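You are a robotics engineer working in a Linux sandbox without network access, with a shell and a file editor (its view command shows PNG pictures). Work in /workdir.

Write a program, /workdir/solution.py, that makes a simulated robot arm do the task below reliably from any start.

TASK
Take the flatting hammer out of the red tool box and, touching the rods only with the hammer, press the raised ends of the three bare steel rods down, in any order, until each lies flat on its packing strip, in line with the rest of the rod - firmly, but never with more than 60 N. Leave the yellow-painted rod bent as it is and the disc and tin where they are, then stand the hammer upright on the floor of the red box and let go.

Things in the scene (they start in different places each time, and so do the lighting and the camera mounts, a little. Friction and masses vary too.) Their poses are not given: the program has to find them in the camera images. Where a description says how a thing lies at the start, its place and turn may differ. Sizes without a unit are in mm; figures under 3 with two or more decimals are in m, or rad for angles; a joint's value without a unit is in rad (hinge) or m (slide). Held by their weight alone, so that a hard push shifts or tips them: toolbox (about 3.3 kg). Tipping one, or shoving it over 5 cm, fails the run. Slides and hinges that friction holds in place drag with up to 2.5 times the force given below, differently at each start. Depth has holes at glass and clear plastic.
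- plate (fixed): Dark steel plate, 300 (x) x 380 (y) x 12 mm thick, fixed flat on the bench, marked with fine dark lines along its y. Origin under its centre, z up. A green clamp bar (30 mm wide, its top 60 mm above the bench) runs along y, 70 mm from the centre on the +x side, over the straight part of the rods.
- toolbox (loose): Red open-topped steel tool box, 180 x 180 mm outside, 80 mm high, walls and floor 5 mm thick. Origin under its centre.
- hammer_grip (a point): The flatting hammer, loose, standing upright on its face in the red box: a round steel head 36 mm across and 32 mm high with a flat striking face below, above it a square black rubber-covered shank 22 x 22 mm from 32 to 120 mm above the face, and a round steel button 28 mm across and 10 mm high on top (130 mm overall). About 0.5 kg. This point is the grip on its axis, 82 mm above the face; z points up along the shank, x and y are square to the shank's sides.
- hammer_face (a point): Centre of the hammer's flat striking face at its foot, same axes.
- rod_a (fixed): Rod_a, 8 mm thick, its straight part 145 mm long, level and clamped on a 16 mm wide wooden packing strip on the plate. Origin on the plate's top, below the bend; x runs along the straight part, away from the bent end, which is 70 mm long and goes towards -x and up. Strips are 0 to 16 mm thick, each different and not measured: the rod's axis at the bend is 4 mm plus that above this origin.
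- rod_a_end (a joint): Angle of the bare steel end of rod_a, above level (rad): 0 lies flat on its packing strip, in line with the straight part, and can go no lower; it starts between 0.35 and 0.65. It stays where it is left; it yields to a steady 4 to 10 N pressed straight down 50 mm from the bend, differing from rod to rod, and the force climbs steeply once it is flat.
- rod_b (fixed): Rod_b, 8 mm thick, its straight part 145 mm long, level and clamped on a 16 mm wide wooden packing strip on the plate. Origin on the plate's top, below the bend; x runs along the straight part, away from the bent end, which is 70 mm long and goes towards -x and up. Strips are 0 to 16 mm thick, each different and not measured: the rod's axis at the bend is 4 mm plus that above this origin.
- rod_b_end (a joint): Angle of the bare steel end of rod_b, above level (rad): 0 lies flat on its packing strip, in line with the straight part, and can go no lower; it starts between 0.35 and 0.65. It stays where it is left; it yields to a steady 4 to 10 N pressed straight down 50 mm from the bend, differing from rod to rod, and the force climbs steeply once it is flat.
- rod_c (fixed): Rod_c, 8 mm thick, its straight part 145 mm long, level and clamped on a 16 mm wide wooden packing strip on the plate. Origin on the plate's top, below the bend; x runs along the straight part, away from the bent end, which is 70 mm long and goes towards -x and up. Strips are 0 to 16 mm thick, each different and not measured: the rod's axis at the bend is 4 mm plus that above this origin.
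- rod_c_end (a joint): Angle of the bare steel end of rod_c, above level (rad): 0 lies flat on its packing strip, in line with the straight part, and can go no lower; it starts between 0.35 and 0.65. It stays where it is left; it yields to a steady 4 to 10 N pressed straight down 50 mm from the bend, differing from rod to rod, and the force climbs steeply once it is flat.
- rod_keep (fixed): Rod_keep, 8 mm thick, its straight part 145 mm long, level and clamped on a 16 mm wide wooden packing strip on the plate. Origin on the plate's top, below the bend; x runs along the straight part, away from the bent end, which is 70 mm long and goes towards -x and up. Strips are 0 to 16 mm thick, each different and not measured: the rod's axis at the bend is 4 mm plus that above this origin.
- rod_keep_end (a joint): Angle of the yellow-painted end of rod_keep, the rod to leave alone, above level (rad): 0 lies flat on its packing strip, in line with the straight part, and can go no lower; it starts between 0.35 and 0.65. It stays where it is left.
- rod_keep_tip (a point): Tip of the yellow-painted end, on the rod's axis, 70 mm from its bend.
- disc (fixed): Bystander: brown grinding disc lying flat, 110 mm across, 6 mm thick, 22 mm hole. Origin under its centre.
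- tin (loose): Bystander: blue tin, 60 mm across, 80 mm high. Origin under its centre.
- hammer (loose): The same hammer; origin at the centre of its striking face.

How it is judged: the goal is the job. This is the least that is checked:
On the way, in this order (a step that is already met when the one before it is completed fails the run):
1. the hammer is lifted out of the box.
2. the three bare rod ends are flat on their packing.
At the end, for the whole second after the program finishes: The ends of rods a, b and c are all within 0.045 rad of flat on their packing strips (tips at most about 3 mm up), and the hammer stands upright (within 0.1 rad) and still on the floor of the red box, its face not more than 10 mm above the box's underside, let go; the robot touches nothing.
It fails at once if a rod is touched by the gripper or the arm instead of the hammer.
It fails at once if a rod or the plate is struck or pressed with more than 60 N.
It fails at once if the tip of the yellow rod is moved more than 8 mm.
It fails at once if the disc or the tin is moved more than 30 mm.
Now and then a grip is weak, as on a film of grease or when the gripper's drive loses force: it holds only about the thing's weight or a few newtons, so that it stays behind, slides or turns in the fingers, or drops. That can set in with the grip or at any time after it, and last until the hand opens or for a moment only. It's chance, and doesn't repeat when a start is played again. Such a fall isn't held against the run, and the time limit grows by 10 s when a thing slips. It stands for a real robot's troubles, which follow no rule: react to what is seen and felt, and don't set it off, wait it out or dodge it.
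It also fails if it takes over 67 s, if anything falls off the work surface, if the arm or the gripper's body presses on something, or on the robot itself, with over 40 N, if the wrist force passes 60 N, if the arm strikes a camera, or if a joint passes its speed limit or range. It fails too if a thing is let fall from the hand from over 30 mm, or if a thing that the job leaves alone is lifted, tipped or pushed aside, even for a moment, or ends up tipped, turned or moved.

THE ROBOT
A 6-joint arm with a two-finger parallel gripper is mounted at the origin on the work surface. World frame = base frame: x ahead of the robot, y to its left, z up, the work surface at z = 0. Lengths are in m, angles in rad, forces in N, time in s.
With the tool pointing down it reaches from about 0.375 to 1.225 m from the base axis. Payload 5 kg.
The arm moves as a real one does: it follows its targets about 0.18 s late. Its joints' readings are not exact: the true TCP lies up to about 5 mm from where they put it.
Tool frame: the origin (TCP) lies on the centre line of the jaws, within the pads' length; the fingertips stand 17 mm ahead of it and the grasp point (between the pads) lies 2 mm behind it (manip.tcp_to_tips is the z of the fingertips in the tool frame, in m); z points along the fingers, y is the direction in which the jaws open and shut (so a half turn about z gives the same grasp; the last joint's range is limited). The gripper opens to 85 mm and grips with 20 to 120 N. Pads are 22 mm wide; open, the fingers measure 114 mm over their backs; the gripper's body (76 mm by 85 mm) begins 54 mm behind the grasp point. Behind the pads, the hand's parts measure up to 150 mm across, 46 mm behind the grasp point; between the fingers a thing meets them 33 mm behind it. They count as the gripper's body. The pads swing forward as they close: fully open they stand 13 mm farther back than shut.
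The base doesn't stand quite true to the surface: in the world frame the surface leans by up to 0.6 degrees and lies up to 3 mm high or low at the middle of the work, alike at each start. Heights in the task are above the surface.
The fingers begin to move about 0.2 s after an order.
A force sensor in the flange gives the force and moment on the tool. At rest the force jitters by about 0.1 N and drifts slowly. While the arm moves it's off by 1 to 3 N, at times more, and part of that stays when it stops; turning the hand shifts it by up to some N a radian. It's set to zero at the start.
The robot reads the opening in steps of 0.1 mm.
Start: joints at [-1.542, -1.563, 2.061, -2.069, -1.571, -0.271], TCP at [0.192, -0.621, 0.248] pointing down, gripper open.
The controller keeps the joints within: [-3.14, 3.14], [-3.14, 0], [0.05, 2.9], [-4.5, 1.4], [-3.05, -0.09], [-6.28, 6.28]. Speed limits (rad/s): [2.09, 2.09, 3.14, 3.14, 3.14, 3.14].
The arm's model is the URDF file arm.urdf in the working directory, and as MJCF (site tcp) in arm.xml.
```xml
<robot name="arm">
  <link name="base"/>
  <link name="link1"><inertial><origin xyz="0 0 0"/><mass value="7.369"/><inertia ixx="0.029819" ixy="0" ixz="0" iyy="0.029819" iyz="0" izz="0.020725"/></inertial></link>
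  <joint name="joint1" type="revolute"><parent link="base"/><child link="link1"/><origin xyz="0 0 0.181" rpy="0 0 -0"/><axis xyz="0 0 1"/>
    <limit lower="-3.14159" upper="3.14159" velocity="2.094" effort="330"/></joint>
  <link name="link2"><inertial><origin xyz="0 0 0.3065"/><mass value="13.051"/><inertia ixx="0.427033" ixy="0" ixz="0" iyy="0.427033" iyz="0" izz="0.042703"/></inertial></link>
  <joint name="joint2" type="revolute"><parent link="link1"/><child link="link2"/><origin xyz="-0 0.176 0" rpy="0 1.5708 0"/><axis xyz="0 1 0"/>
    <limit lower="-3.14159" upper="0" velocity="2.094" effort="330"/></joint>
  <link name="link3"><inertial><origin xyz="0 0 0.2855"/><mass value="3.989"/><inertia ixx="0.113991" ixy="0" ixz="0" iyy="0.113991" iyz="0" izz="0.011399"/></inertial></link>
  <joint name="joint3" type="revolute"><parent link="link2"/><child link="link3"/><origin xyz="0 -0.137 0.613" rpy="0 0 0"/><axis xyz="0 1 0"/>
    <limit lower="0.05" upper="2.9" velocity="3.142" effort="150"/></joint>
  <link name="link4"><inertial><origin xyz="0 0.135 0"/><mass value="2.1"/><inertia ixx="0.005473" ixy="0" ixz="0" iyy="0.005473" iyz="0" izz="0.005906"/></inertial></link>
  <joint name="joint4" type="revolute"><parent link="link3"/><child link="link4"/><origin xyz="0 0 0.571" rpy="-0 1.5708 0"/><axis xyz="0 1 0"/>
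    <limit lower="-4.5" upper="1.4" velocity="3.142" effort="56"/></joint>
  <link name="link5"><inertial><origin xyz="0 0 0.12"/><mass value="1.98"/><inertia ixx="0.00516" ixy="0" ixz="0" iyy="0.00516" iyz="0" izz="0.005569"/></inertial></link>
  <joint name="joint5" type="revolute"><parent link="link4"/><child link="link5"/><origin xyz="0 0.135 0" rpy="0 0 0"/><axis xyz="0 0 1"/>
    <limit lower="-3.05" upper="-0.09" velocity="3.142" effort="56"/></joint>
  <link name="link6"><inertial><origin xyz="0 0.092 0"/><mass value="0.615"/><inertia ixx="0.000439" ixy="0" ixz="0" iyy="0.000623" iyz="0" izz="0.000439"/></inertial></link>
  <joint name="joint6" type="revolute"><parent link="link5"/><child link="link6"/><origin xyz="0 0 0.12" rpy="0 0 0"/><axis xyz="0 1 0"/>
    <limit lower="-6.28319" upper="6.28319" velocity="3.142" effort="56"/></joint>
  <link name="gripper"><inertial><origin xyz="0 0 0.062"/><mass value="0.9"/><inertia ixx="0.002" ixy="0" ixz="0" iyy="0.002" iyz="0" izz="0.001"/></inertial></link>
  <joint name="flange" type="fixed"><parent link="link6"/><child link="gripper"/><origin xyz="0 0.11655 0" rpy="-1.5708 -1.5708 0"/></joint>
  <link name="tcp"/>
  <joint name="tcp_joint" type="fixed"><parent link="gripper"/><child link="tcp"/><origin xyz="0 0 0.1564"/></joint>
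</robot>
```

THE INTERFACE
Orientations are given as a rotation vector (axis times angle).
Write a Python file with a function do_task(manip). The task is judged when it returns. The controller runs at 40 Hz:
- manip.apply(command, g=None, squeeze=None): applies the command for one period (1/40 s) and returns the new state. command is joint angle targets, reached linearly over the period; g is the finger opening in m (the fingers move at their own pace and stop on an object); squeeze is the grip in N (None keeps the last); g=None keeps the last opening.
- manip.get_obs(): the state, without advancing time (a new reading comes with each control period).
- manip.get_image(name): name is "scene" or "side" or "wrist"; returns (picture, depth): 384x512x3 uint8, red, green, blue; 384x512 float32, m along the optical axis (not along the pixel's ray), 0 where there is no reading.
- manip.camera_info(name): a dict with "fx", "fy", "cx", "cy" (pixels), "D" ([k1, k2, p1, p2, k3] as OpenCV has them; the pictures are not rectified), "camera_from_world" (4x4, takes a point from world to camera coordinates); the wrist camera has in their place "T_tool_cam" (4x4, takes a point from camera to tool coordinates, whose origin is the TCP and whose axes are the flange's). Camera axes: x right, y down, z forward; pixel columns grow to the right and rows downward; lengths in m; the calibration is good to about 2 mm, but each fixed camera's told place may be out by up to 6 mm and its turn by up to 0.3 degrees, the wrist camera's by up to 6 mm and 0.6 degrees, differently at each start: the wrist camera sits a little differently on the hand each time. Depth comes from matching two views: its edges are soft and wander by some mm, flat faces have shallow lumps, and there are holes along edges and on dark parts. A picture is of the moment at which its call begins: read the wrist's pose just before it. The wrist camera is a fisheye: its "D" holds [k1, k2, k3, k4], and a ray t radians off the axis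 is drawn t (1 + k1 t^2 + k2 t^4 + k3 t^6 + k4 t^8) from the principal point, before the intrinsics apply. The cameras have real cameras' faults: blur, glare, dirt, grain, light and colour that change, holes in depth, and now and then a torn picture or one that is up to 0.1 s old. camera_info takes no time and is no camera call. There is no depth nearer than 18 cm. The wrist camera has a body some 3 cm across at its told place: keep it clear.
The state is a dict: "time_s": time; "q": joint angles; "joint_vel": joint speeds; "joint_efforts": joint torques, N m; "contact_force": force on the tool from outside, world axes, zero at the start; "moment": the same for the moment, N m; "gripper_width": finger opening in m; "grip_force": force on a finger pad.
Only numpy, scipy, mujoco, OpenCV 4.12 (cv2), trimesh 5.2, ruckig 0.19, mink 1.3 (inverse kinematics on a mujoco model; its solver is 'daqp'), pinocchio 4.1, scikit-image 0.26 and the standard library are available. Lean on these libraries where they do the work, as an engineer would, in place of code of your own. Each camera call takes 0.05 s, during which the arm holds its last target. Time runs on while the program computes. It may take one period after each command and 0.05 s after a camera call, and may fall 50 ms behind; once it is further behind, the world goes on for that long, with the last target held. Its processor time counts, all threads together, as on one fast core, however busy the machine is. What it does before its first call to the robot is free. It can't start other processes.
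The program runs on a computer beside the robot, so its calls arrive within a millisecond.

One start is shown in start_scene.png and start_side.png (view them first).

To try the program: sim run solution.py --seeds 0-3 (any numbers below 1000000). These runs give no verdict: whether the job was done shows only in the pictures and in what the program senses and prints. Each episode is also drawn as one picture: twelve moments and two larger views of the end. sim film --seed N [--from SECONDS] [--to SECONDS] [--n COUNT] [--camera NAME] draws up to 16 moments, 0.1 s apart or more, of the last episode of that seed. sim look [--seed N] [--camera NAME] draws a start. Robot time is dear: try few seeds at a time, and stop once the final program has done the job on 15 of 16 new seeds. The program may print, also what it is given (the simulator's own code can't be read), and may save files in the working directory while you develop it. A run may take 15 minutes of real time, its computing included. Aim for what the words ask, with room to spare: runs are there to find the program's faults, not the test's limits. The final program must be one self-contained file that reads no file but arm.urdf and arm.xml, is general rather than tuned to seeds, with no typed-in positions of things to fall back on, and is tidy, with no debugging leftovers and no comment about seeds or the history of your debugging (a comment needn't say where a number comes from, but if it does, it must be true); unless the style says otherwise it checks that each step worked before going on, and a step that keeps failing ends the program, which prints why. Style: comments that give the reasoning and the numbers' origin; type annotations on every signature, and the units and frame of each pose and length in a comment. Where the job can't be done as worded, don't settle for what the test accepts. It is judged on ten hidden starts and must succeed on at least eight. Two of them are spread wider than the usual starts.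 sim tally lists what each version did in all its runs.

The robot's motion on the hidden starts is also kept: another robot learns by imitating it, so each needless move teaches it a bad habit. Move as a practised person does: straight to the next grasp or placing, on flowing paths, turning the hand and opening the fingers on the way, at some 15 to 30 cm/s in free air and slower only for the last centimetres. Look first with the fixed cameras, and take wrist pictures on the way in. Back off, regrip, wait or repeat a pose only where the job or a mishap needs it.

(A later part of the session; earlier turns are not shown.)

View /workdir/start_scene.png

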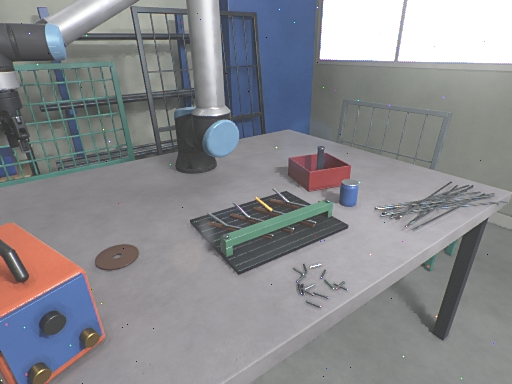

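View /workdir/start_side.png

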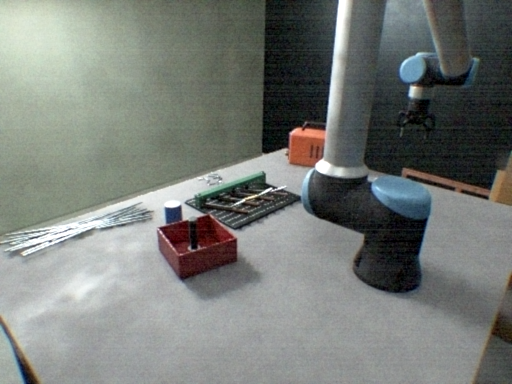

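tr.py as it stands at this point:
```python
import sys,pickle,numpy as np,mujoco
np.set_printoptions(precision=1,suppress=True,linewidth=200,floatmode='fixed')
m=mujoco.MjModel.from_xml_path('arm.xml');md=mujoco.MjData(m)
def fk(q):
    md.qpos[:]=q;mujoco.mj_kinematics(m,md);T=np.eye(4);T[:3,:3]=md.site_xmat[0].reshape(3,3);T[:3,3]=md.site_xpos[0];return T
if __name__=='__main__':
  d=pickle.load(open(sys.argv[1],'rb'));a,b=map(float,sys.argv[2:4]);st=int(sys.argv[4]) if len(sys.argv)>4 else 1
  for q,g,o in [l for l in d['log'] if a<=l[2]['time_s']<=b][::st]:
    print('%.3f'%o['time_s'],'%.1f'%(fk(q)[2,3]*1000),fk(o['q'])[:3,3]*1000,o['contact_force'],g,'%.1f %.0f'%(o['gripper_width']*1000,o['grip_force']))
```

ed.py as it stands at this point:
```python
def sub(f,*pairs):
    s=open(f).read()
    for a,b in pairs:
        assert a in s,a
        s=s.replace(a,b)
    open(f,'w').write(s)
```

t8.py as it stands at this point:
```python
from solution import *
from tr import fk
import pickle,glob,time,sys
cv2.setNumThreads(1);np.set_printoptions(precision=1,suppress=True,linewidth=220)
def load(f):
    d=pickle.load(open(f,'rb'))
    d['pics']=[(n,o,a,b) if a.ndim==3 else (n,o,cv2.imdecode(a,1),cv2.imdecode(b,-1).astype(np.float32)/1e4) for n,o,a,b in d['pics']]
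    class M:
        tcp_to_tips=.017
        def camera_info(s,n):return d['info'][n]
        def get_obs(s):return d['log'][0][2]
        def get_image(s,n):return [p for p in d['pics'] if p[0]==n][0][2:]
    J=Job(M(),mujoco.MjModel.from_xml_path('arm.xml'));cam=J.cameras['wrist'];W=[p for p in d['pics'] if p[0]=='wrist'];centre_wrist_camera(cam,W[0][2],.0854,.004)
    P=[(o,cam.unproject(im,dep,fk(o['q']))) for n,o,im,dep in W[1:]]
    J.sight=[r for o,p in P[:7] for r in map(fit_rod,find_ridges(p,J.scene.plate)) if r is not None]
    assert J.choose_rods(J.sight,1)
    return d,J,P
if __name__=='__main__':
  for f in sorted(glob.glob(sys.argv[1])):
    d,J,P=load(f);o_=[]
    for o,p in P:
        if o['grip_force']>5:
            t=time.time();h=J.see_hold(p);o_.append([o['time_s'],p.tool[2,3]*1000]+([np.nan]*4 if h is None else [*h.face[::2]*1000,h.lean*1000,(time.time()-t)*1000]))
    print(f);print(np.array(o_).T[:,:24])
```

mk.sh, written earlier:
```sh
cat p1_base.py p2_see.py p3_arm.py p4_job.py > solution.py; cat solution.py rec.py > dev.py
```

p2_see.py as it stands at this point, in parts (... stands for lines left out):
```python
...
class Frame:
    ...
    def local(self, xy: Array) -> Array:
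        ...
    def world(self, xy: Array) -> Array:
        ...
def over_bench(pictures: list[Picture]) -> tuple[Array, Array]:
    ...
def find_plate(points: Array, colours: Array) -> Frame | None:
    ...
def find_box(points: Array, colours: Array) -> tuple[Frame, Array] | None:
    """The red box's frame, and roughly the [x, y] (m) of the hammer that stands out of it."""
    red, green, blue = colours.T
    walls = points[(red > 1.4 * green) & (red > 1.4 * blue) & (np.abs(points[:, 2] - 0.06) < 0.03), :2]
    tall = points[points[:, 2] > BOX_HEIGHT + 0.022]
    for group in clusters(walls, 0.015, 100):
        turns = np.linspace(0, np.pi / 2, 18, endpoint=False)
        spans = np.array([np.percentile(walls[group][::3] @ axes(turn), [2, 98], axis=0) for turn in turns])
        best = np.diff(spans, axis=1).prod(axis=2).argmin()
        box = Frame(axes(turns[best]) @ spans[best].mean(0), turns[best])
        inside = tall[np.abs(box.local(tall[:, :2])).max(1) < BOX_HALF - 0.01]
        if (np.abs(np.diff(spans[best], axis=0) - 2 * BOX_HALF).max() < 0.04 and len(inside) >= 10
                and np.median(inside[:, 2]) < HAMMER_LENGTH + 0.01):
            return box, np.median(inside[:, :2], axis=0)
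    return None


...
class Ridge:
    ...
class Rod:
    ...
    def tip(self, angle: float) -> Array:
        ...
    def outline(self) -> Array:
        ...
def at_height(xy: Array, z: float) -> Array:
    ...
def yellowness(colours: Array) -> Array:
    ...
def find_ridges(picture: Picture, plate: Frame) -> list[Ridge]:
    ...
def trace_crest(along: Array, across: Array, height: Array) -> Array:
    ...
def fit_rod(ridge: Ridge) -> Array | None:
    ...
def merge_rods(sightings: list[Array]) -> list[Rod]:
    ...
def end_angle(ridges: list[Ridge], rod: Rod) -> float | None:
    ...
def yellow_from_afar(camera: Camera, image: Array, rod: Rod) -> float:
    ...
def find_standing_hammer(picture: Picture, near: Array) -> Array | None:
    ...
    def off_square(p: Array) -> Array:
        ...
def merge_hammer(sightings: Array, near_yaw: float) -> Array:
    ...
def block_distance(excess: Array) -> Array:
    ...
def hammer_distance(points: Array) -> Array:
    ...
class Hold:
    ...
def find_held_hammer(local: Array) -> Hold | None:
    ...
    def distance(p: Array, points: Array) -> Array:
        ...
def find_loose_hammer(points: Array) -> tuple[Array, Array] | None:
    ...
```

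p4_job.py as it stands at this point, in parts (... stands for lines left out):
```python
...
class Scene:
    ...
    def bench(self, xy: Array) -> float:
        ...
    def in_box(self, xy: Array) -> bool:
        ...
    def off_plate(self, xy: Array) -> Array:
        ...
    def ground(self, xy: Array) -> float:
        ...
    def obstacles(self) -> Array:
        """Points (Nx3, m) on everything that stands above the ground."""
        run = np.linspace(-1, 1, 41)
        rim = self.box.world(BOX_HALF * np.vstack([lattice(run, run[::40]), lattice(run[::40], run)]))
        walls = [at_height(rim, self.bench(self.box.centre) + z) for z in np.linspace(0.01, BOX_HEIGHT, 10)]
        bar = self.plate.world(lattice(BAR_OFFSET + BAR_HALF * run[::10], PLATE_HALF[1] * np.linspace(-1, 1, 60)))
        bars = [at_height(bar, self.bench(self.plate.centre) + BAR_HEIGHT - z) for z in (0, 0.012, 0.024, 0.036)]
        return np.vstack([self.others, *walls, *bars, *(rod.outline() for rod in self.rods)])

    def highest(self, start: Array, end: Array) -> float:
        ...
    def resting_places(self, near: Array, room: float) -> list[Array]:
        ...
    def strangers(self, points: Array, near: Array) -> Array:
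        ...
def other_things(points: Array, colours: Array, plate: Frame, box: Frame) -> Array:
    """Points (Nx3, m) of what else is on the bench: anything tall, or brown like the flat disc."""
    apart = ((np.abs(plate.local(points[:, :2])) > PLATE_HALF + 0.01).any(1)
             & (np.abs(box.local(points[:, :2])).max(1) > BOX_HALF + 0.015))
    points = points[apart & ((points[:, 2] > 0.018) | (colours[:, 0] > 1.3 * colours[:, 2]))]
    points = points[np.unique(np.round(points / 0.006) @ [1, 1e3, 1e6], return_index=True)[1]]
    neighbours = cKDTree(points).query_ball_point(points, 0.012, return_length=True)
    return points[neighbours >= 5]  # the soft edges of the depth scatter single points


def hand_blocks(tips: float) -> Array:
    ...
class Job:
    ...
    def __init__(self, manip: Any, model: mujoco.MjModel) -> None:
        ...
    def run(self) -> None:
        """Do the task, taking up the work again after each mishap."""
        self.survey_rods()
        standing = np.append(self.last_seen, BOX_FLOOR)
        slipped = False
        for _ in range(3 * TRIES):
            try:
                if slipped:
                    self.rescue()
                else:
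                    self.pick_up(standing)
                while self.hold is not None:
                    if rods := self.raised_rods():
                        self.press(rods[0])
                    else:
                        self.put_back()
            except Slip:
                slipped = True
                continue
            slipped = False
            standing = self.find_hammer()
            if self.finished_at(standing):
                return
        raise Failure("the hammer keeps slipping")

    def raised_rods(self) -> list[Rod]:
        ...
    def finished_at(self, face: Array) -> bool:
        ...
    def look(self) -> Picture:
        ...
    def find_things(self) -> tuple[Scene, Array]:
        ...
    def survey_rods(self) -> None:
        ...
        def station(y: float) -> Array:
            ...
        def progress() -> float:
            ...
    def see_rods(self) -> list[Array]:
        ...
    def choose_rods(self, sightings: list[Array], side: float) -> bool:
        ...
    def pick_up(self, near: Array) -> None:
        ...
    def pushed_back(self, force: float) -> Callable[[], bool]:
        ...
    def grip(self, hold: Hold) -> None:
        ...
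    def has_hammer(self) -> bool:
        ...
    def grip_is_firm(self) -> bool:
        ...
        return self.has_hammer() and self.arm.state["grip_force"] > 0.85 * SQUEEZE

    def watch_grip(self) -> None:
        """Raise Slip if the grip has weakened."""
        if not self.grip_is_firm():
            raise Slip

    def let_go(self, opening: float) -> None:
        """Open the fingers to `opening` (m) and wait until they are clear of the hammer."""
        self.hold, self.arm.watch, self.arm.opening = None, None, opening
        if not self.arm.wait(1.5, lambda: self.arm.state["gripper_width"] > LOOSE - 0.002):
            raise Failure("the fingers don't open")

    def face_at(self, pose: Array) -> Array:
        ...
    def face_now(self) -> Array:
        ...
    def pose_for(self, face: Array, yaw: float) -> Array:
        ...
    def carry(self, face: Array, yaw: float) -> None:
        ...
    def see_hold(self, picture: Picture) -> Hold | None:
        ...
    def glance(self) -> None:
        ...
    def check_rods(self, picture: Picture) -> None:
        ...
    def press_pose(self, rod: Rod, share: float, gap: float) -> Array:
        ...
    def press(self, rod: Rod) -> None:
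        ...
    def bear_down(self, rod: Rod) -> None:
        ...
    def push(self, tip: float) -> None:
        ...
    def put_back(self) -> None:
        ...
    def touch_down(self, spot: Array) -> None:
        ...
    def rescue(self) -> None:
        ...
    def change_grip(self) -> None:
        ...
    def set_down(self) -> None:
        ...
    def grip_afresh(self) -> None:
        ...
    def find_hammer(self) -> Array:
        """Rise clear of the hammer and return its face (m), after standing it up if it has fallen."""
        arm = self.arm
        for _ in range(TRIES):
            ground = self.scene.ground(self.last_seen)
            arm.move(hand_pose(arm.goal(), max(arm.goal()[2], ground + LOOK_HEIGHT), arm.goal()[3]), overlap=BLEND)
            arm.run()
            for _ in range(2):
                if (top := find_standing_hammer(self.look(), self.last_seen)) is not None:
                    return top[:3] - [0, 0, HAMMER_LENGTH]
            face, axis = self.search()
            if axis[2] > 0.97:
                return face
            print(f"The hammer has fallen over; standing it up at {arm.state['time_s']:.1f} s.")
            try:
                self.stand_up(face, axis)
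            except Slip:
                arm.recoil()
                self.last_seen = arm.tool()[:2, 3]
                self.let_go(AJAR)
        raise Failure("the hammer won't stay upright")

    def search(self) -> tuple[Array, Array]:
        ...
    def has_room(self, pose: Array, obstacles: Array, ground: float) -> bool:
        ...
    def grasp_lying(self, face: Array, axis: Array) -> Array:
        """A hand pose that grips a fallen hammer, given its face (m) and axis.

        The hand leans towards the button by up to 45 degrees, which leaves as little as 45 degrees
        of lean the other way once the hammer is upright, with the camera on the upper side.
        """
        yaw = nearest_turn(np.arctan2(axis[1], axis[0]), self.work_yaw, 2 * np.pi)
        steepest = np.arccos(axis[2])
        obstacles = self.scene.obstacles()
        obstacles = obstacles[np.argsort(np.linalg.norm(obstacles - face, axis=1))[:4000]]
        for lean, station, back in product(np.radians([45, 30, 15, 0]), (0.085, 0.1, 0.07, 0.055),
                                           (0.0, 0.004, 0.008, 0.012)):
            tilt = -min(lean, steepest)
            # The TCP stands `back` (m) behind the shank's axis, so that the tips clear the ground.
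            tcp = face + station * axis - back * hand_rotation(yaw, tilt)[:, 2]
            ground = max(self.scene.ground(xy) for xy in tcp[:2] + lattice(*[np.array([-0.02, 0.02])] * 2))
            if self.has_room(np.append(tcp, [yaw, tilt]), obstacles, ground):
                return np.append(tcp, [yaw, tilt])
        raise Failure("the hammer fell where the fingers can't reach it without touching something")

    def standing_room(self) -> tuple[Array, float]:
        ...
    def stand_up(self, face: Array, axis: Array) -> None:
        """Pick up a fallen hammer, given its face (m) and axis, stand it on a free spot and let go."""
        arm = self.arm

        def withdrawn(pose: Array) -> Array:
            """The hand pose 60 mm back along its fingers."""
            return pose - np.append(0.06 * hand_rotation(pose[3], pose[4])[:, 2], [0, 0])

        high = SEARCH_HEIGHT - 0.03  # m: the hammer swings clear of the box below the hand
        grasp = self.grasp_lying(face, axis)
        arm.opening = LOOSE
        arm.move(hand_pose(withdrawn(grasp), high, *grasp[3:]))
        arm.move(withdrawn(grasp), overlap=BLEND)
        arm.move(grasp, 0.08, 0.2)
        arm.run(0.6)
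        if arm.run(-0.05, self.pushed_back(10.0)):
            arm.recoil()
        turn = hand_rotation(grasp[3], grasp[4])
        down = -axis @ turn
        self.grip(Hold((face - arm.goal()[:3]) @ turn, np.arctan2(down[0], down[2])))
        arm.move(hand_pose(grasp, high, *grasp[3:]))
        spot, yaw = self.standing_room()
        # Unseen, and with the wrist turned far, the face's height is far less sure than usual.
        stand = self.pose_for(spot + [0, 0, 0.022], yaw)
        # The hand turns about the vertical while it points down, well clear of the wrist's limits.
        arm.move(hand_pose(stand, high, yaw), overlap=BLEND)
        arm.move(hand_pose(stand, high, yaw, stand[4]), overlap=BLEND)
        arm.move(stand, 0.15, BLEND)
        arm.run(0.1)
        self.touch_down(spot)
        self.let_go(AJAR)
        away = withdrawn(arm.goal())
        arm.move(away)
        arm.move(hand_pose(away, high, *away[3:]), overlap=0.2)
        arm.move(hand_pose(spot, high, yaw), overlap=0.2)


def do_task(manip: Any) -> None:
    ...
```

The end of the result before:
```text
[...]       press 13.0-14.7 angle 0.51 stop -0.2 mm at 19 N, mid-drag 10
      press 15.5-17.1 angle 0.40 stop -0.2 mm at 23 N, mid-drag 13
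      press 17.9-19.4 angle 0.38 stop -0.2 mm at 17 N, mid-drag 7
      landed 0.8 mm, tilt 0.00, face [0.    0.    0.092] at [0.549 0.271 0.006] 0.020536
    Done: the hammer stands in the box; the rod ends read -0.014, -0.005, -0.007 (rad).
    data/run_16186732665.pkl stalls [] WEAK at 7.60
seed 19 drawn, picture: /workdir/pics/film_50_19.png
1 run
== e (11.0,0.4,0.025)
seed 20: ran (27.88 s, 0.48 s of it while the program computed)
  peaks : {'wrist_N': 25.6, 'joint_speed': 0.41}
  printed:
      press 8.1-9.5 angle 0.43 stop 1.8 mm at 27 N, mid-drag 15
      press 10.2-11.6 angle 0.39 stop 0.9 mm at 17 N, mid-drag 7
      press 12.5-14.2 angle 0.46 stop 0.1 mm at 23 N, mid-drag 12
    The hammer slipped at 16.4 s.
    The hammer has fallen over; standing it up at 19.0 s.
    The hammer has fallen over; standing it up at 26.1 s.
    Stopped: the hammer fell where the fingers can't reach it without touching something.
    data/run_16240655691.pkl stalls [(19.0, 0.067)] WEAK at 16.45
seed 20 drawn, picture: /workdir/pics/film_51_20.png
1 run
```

```bash
cd /workdir; sim film --seed 20 --from 18.5 --to 26.3 --n 16 --camera wrist; python tr.py data/run_16240655691.pkl 21.6 24.2 3; python tr.py data/run_16186732665.pkl 5.4 9.5 4; sim film --seed 19 --from 5.4 --to 11.4 --n 16 --camera wrist;  sim film --seed 18 --from 9 --to 24 --n 16 --camera scene
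```

View /workdir/pics/part_10_20.png

View /workdir/pics/part_12_18.png

```text
picture: /workdir/pics/part_10_20.png
21.617 66.9 [439.7 365.0  70.5] [  0.2 -10.5  -0.2] 0.034 34.0 0
21.692 66.9 [439.7 365.0  68.5] [ -0.5 -10.7   0.1] 0.0 34.0 0
21.767 66.9 [439.7 365.0  67.6] [ -0.1 -10.5   0.6] 0.0 34.0 0
21.842 66.9 [439.7 365.0  67.2] [ -0.3 -10.5   0.7] 0.0 31.6 0
21.917 66.9 [440.2 365.0  67.3] [  1.7 -15.6  10.1] 0.0 23.5 97
21.992 67.5 [440.4 365.1  67.4] [  0.6 -15.0   9.9] 0.0 23.1 98
22.067 71.8 [440.0 365.1  67.4] [  1.5 -33.1  -9.6] 0.0 20.7 166
22.142 81.0 [439.4 364.9  68.4] [-0.1 -4.5 -2.5] 0.0 20.5 135
22.217 95.4 [439.2 364.8  72.8] [-1.8 -9.5 -6.7] 0.0 20.5 114
22.292 114.4 [439.2 364.8  81.4] [  0.6 -10.6  -8.1] 0.0 20.5 113
22.367 135.3 [439.3 364.8  94.4] [  0.1 -11.0  -6.9] 0.0 20.5 113
22.442 156.3 [439.6 364.9 111.3] [  0.0 -10.6  -6.1] 0.0 20.5 113
22.517 177.3 [439.9 365.1 130.3] [ -0.3 -10.5  -4.8] 0.0 20.5 113
22.592 197.1 [440.1 365.2 150.4] [ 0.6 -9.7 -3.7] 0.0 20.5 113
22.667 212.7 [440.2 365.3 170.7] [  0.2 -10.2  -5.6] 0.0 20.5 113
22.742 223.3 [440.3 365.9 189.5] [ -0.6 -11.7  -5.1] 0.0 20.5 113
22.817 228.8 [440.2 368.6 205.0] [  0.4 -11.8  -4.1] 0.0 20.5 113
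22.892 230.0 [440.1 374.8 216.4] [  0.1 -12.4  -4.1] 0.0 20.5 113
22.967 230.0 [440.1 385.2 223.3] [  0.1 -12.2  -4.2] 0.0 20.5 113
23.042 230.0 [440.1 399.9 226.9] [  0.4 -11.1  -5.0] 0.0 20.5 113
23.117 230.0 [440.1 417.6 228.5] [  0.7 -11.6  -6.1] 0.0 20.5 113
23.192 230.0 [440.2 436.0 229.3] [  0.1 -10.1  -6.0] 0.0 20.5 113
23.267 230.0 [440.1 452.9 229.5] [-0.4 -8.7 -5.2] 0.0 20.5 113
23.342 230.0 [440.0 466.4 229.6] [-1.1 -8.9 -6.3] 0.0 20.5 113
23.417 230.0 [439.8 475.5 229.2] [-0.8 -8.8 -5.7] 0.0 20.5 113
23.492 230.0 [439.8 480.8 228.9] [ 0.2 -9.3 -5.6] 0.0 20.5 113
23.567 230.0 [439.9 483.4 228.3] [ -0.2 -10.3  -6.8] 0.0 20.5 113
23.642 230.0 [440.2 484.6 227.8] [ -0.5 -10.7  -6.9] 0.0 20.5 113
23.717 230.0 [440.5 485.3 227.4] [ -1.8 -11.8  -7.7] 0.0 20.5 113
23.792 229.2 [440.8 485.8 227.1] [ -1.5 -10.7  -9.7] 0.0 20.4 110
23.867 226.9 [441.0 485.9 226.7] [ -0.4 -12.4  -9.7] 0.05 20.7 98
23.942 226.9 [440.8 485.7 225.6] [ -0.8 -12.4 -10.5] 0.05 20.7 98
24.017 226.9 [440.1 485.1 225.3] [ -0.1 -11.7 -10.7] 0.05 20.7 98
24.092 226.9 [439.9 484.9 225.8] [ -0.2 -11.9  -4.5] 0.05 26.5 0
24.167 226.9 [439.9 485.0 226.4] [  0.5 -12.1  -4.4] 0.05 37.7 0
5.450 121.7 [560.2 285.0 102.9] [-1.3 -0.2 -2.2] 0.0 21.8 17
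5.600 121.7 [560.8 285.2 115.5] [-2.0  0.1 -1.2] 0.034 21.8 10
5.700 121.7 [560.8 285.2 119.5] [-1.6 -0.4 -1.0] 0.034 21.8 9
5.800 121.7 [560.7 285.2 121.0] [-2.0 -0.8 -0.3] 0.034 24.2 0
5.900 121.7 [560.8 285.1 121.5] [-1.9 -0.7 -0.4] 0.034 33.9 0
6.000 118.8 [560.7 285.1 121.6] [-1.9 -1.2 -0.5] 0.034 34.0 0
6.100 109.4 [560.9 285.2 120.0] [-1.3 -0.8  0.1] 0.034 34.0 0
6.200 100.5 [560.9 285.2 114.2] [-1.6 -1.1  0.1] 0.034 34.0 0
6.300 98.4 [560.8 285.1 106.5] [-1.9 -1.1 -0.8] 0.034 34.0 0
6.400 98.4 [560.6 285.1 101.4] [-1.2 -1.3 -0.2] 0.0 34.0 0
6.500 98.4 [560.6 285.1  99.4] [-1.2 -0.6 -0.4] 0.0 34.0 0
6.600 98.4 [560.7 285.1  98.7] [-1.8 -0.5  0.0] 0.0 31.6 0
6.700 98.4 [561.0 285.2  98.7] [-2.5 -0.3  4.9] 0.0 20.7 97
6.850 103.2 [560.8 285.2  98.9] [-1.2  0.0 -3.3] 0.0 20.5 98
7.000 126.8 [560.2 285.0 104.4] [-0.3 -1.0 -6.8] 0.0 20.5 98
7.150 168.1 [560.4 285.0 125.5] [-1.5  0.1 -6.5] 0.0 20.5 98
7.350 189.8 [560.6 281.9 166.3] [-2.0 -0.3 -3.5] 0.0 20.5 98
7.500 191.4 [559.3 266.0 184.5] [-1.1  1.2 -3.8] 0.0 20.5 98
7.650 191.4 [556.8 234.2 190.1] [-1.0 -1.5  0.2] 0.0 25.0 0
7.800 194.3 [554.5 210.7 191.2] [-2.4 -2.1 -0.6] 0.0 25.0 0
8.000 216.0 [553.5 204.2 197.7] [-1.6 -1.1 -1.1] 0.0 19.0 0
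8.150 226.4 [553.7 208.1 214.0] [-1.2 -0.3  0.8] 0.05 0.1 0
8.250 226.4 [553.9 211.6 222.0] [-1.6 -0.6  0.4] 0.05 0.0 0
8.350 226.4 [553.7 213.1 224.9] [-1.7 -0.3 -0.3] 0.05 6.0 0
8.450 226.4 [553.6 213.6 225.9] [-1.4 -0.9 -0.4] 0.05 20.8 0
8.550 226.4 [553.6 213.7 226.2] [-1.1 -0.9 -0.6] 0.05 35.8 0
8.650 226.4 [553.6 213.8 226.3] [-1.4 -0.4 -0.6] 0.05 49.5 0
8.800 225.3 [553.6 213.8 226.3] [-1.4 -0.7 -0.7] 0.05 50.0 0
8.950 212.8 [552.9 215.6 224.3] [-1.4 -1.2 -0.0] 0.05 50.0 0
9.150 207.0 [552.6 221.6 213.0] [-2.2 -0.8 -0.9] 0.05 50.0 0
9.300 207.0 [554.6 223.3 208.3] [-2.0 -0.8 -0.3] 0.05 50.0 0
9.450 204.1 [554.4 224.0 207.2] [-0.8 -0.4  0.1] 0.05 50.0 0
picture: /workdir/pics/part_11_19.png
picture: /workdir/pics/part_12_18.png
```

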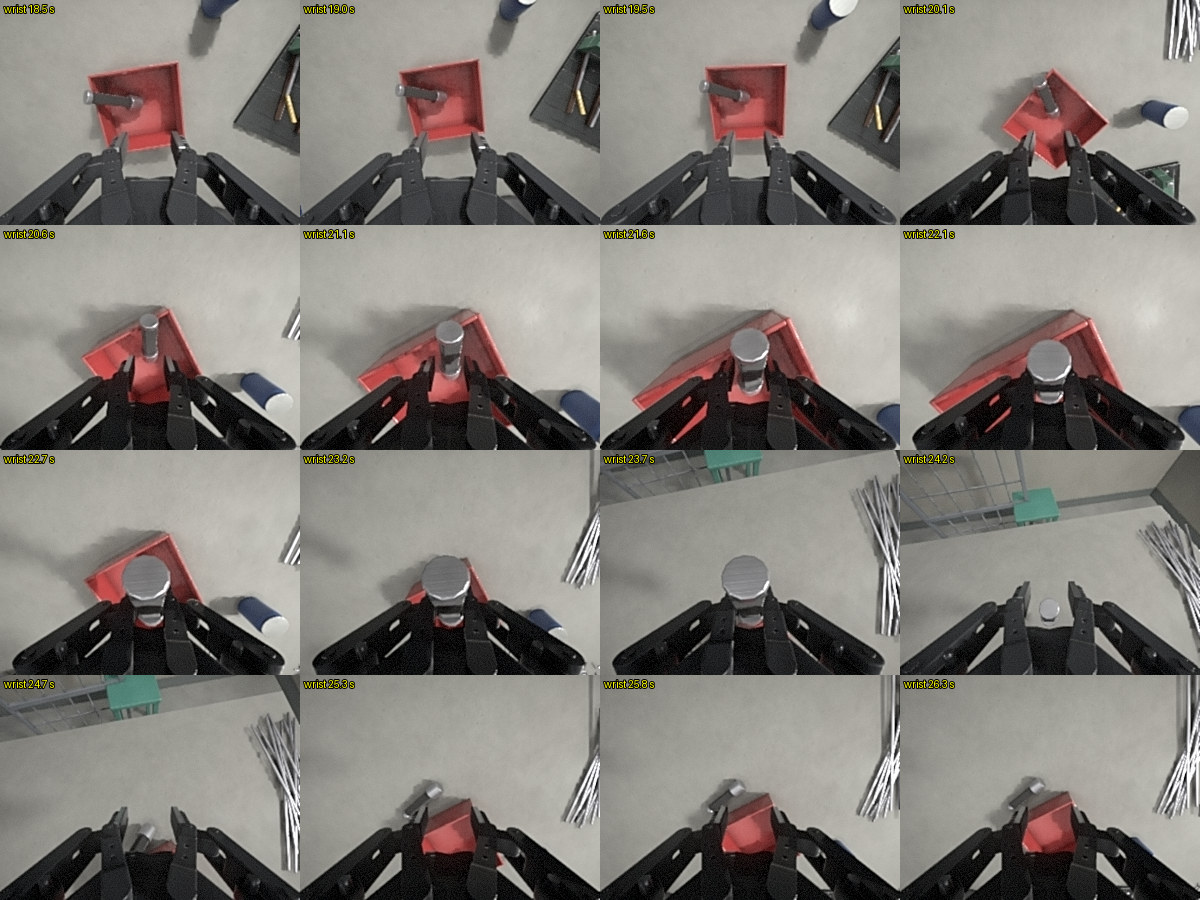

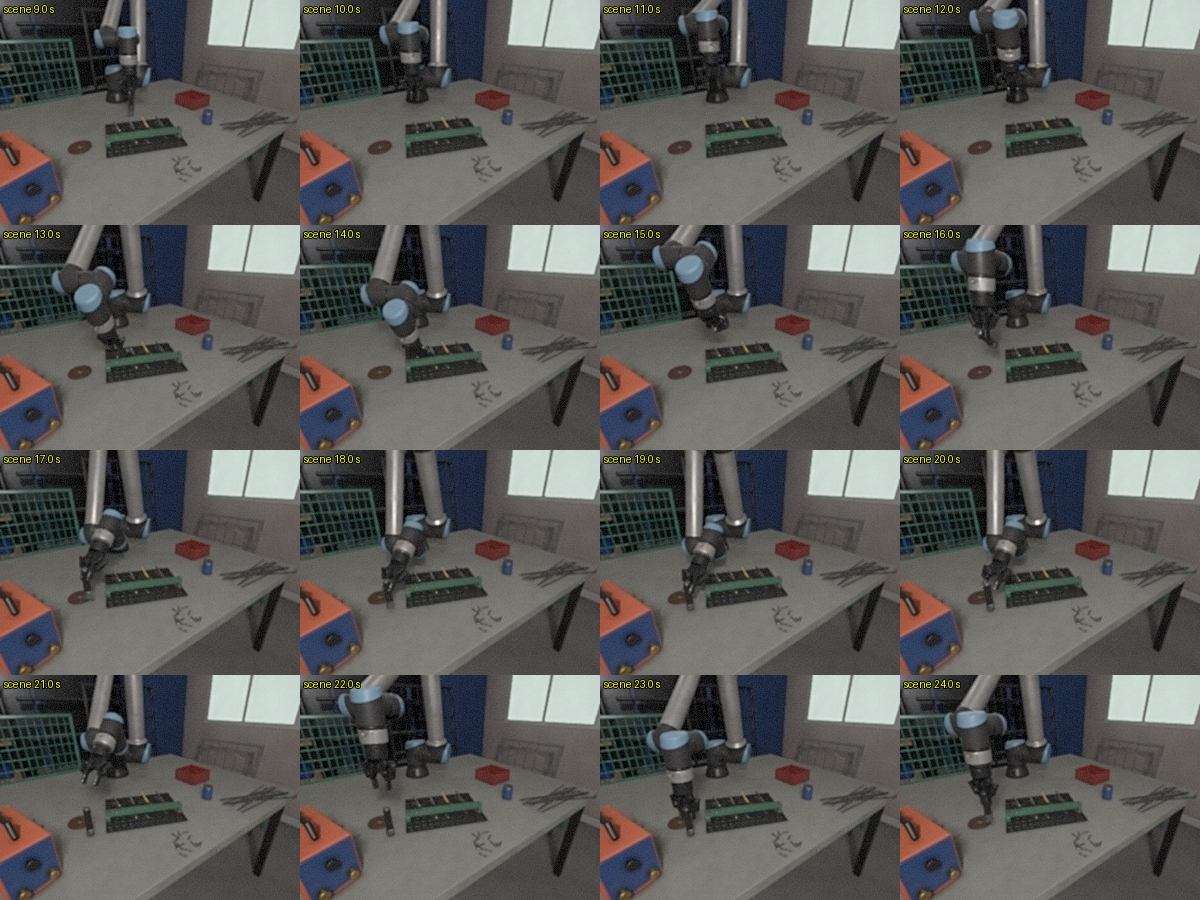

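```bash
cd /workdir; python - <<'E'
from ed import sub
sub('p2_see.py',("np.linspace(0, np.pi / 2, 18, endpoint=False)","np.linspace(0, np.pi / 2, 30, endpoint=False)"))
sub('p4_job.py',('''        rim = self.box.world(BOX_HALF * np.vstack([lattice(run, run[::40]), lattice(run[::40], run)]))
''','''        square = np.vstack([lattice(run, run[::40]), lattice(run[::40], run)])
        # Both faces of the 5 mm walls, each 3 mm farther out for the fixed cameras' error.
        rim = self.box.world(np.vstack([square * (BOX_HALF + 0.003), square * (BOX_HALF - 0.008)]))
'''),('''    points = points[apart & ((points[:, 2] > 0.018) | (colours[:, 0] > 1.3 * colours[:, 2]))]
''','''    brown = (colours[:, 0] > 1.12 * colours[:, 1]) & (colours[:, 1] < 0.85)
    points = points[apart & ((points[:, 2] > 0.018) | brown)]
'''),('''(0.085, 0.1, 0.07, 0.055),
                                           (0.0, 0.004, 0.008, 0.012)):
            tilt = -min(lean, steepest)
''','''(0.092, 0.1, 0.08, 0.065),
                                           (0.0, 0.004, 0.008, 0.012)):
            tilt = -min(lean, steepest)
            if (HAMMER_LENGTH - station) * np.cos(steepest + tilt) > HAMMER_LENGTH - GRIP_HEIGHT + 0.001:
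                continue  # the button would come up between the fingers' links
'''),('''        self.grip(Hold((face - arm.goal()[:3]) @ turn, np.arctan2(down[0], down[2])))
''','''        self.grip(Hold((face - arm.goal()[:3]) @ turn, np.arctan2(down[0], down[2])))
        arm.watch = self.watch_for_loss  # it is on its way to the ground, weak grip or not
'''),('''    def let_go(self''','''    def watch_for_loss(self) -> None:
        """Raise Slip if the hammer has left the fingers."""
        if not self.has_hammer():
            raise Slip

    def let_go(self'''),('''            except Slip:
                arm.recoil()
''','''            except Slip:  # it fell, or was never lifted
                arm.recoil()
'''))
E
sh mk.sh; cat > t10.py <<'E'
from t8 import *
rows=[]
for f in sorted(glob.glob(sys.argv[1])):
    d,J,P=load(f);R=J.scene.rods;y=np.sort([r.yellow+yellow_from_afar(J.cameras['scene'],J.images['scene'],r) for r in R]);pl=J.scene.plate
    n=[sum(np.linalg.norm(s[:2]-r.bend)<.006 for s in J.sight) for r in R];tips=np.array([r.tip(0)[:2] for r in R])
    sep=min(abs(Frame(a.bend,a.yaw).local(b.tip(0)[:2])[1]) for a in R for b in R if a is not b)
    W=[p for p in d['pics'] if p[0]=='wrist'];k=[i for i,(o,p) in enumerate(P) if o['grip_force']>50][0]
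    H=np.array([h for o,p in P[:k] if (h:=find_standing_hammer(p,J.last_seen)) is not None])
    hold=[J.see_hold(p) for o,p in P[k:k+25]]
    print(f[9:20],'sight',np.array(n),'lead %.2f sep %.0f yaw %.2f'%(y[3]-y[2],sep*1e3,pl.yaw),'ham',len(H),(H[:,:2]-np.median(H[:,:2],0)).__abs__().max().round(4),'coarse',np.linalg.norm(H[-1,:2]-J.last_seen).round(3),'wall %.0f'%(85-1000*abs(J.scene.box.local(H[-1,:2])).max()),'held none',sum(h is None for h in hold),hold[0] and hold[0].face*1000,(J.cameras['wrist'].mount-d['info']['wrist']['T_tool_cam'])[:3,3]*1000)
    O=J.scene.obstacles();O=O[np.argsort(O[:,2])];c=np.full((250,380,3),255,np.uint8)
    col=cv2.applyColorMap(np.clip(O[:,2]/.15*255,0,255).astype(np.uint8)[:,None],cv2.COLORMAP_TURBO)[:,0]
    for p,k in zip(O,col):cv2.circle(c,(int(180-p[1]*270),int(290-p[0]*270)),1,k.tolist(),-1)
    rows.append(c)
rows+=[rows[0]*0]*(-len(rows)%5)
cv2.imwrite('v.png',np.vstack([np.hstack(rows[i:i+5]) for i in range(0,len(rows),5)]))
E
python t10.py 'data/run_*'
```

View /workdir/v.png

```text
15171411399 sight [7 7 7 6] lead 0.76 sep 63 yaw -0.03 ham 9 0.0008 coarse 0.008 wall 54 held none 0 [-0.1  0.0 92.1] [-3.5 -1.0  0.5]
15172872497 sight [7 7 7 5] lead 0.65 sep 63 yaw 0.22 ham 8 0.0008 coarse 0.002 wall 53 held none 0 [ 0.2  0.0 92.5] [ 0.0  0.5 -2.0]
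15247184535 sight [7 7 7 6] lead 0.76 sep 63 yaw -0.03 ham 9 0.0008 coarse 0.008 wall 54 held none 0 [-0.1  0.0 92.1] [-3.5 -1.0  0.5]
15248147521 sight [7 7 7 5] lead 0.59 sep 63 yaw 0.23 ham 8 0.0005 coarse 0.003 wall 52 held none 0 [ 0.0  0.0 92.5] [ 0.0  0.5 -2.0]
15253388628 sight [7 7 7 6] lead 0.52 sep 57 yaw -0.12 ham 5 0.0004 coarse 0.002 wall 80 held none 0 [-0.3  0.0 92.9] [ 0.5 -1.5  8.0]
15264470524 sight [7 7 7 7] lead 0.52 sep 45 yaw -0.27 ham 7 0.0011 coarse 0.005 wall 63 held none 0 [ 0.6  0.0 91.9] [1.0 2.0 4.5]
15346069809 sight [7 7 7 5] lead 0.52 sep 64 yaw 0.11 ham 6 0.0007 coarse 0.007 wall 68 held none 7 [-0.1  0.0 91.6] [2.0 2.5 4.5]
15377927504 sight [7 7 7 7] lead 0.60 sep 49 yaw -0.27 ham 5 0.0005 coarse 0.004 wall 77 held none 0 [-0.4  0.0 92.6] [4.0 4.0 0.5]
15425627022 sight [7 7 7 7] lead 0.62 sep 55 yaw 0.08 ham 6 0.0005 coarse 0.001 wall 66 held none 7 [-1.3  0.0 90.8] [ 5.0 -1.5  2.0]
15477466032 sight [7 7 7 6] lead 0.59 sep 61 yaw 0.19 ham 5 0.0006 coarse 0.004 wall 57 held none 2 [-0.4  0.0 92.3] [-1.0  1.0  6.5]
15527136219 sight [7 7 7 6] lead 0.57 sep 66 yaw -0.28 ham 5 0.0006 coarse 0.005 wall 71 held none 0 [-1.0  0.0 91.9] [ 0.5 -2.5  6.0]
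15572199244 sight [7 7 7 6] lead 0.66 sep 45 yaw 0.14 ham 6 0.0008 coarse 0.001 wall 55 held none 0 [-1.4  0.0 92.8] [ 2.5 -1.5  6.5]
15739611292 sight [7 7 7 6] lead 0.56 sep 61 yaw 0.19 ham 5 0.0004 coarse 0.004 wall 55 held none 2 [-0.4  0.0 92.3] [-1.0  1.0  6.5]
15764292181 sight [7 7 7 6] lead 0.62 sep 60 yaw -0.02 ham 6 0.0013 coarse 0.005 wall 49 held none 2 [-0.2  0.0 92.6] [0.0 6.0 6.5]
15815262387 sight [7 7 7 6] lead 0.55 sep 53 yaw -0.08 ham 5 0.0013 coarse 0.005 wall 49 held none 0 [-0.9  0.0 92.8] [3.5 1.5 7.0]
15914485832 sight [7 7 7 6] lead 0.59 sep 61 yaw 0.19 ham 5 0.0003 coarse 0.003 wall 56 held none 0 [-0.3  0.0 92.4] [-1.0  1.0  6.5]
15973333376 sight [7 7 7 6] lead 0.61 sep 58 yaw -0.40 ham 5 0.0005 coarse 0.001 wall 67 held none 0 [-0.7  0.0 92.1] [-3.0  1.5  7.0]
16126678734 sight [7 7 7 7] lead 0.66 sep 66 yaw -0.38 ham 6 0.0003 coarse 0.005 wall 51 held none 0 [ 0.1  0.0 92.2] [ 4.0 -0.5  7.0]
16186732665 sight [7 7 7 6] lead 0.64 sep 58 yaw -0.10 ham 6 0.0005 coarse 0.003 wall 71 held none 3 [-1.2  0.0 92.1] [2.0 3.5 3.5]
16240655691 sight [7 7 7 7] lead 0.64 sep 48 yaw -0.27 ham 5 0.0003 coarse 0.006 wall 61 held none 0 [-0.9  0.0 92.3] [0.5 0.0 5.5]
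```

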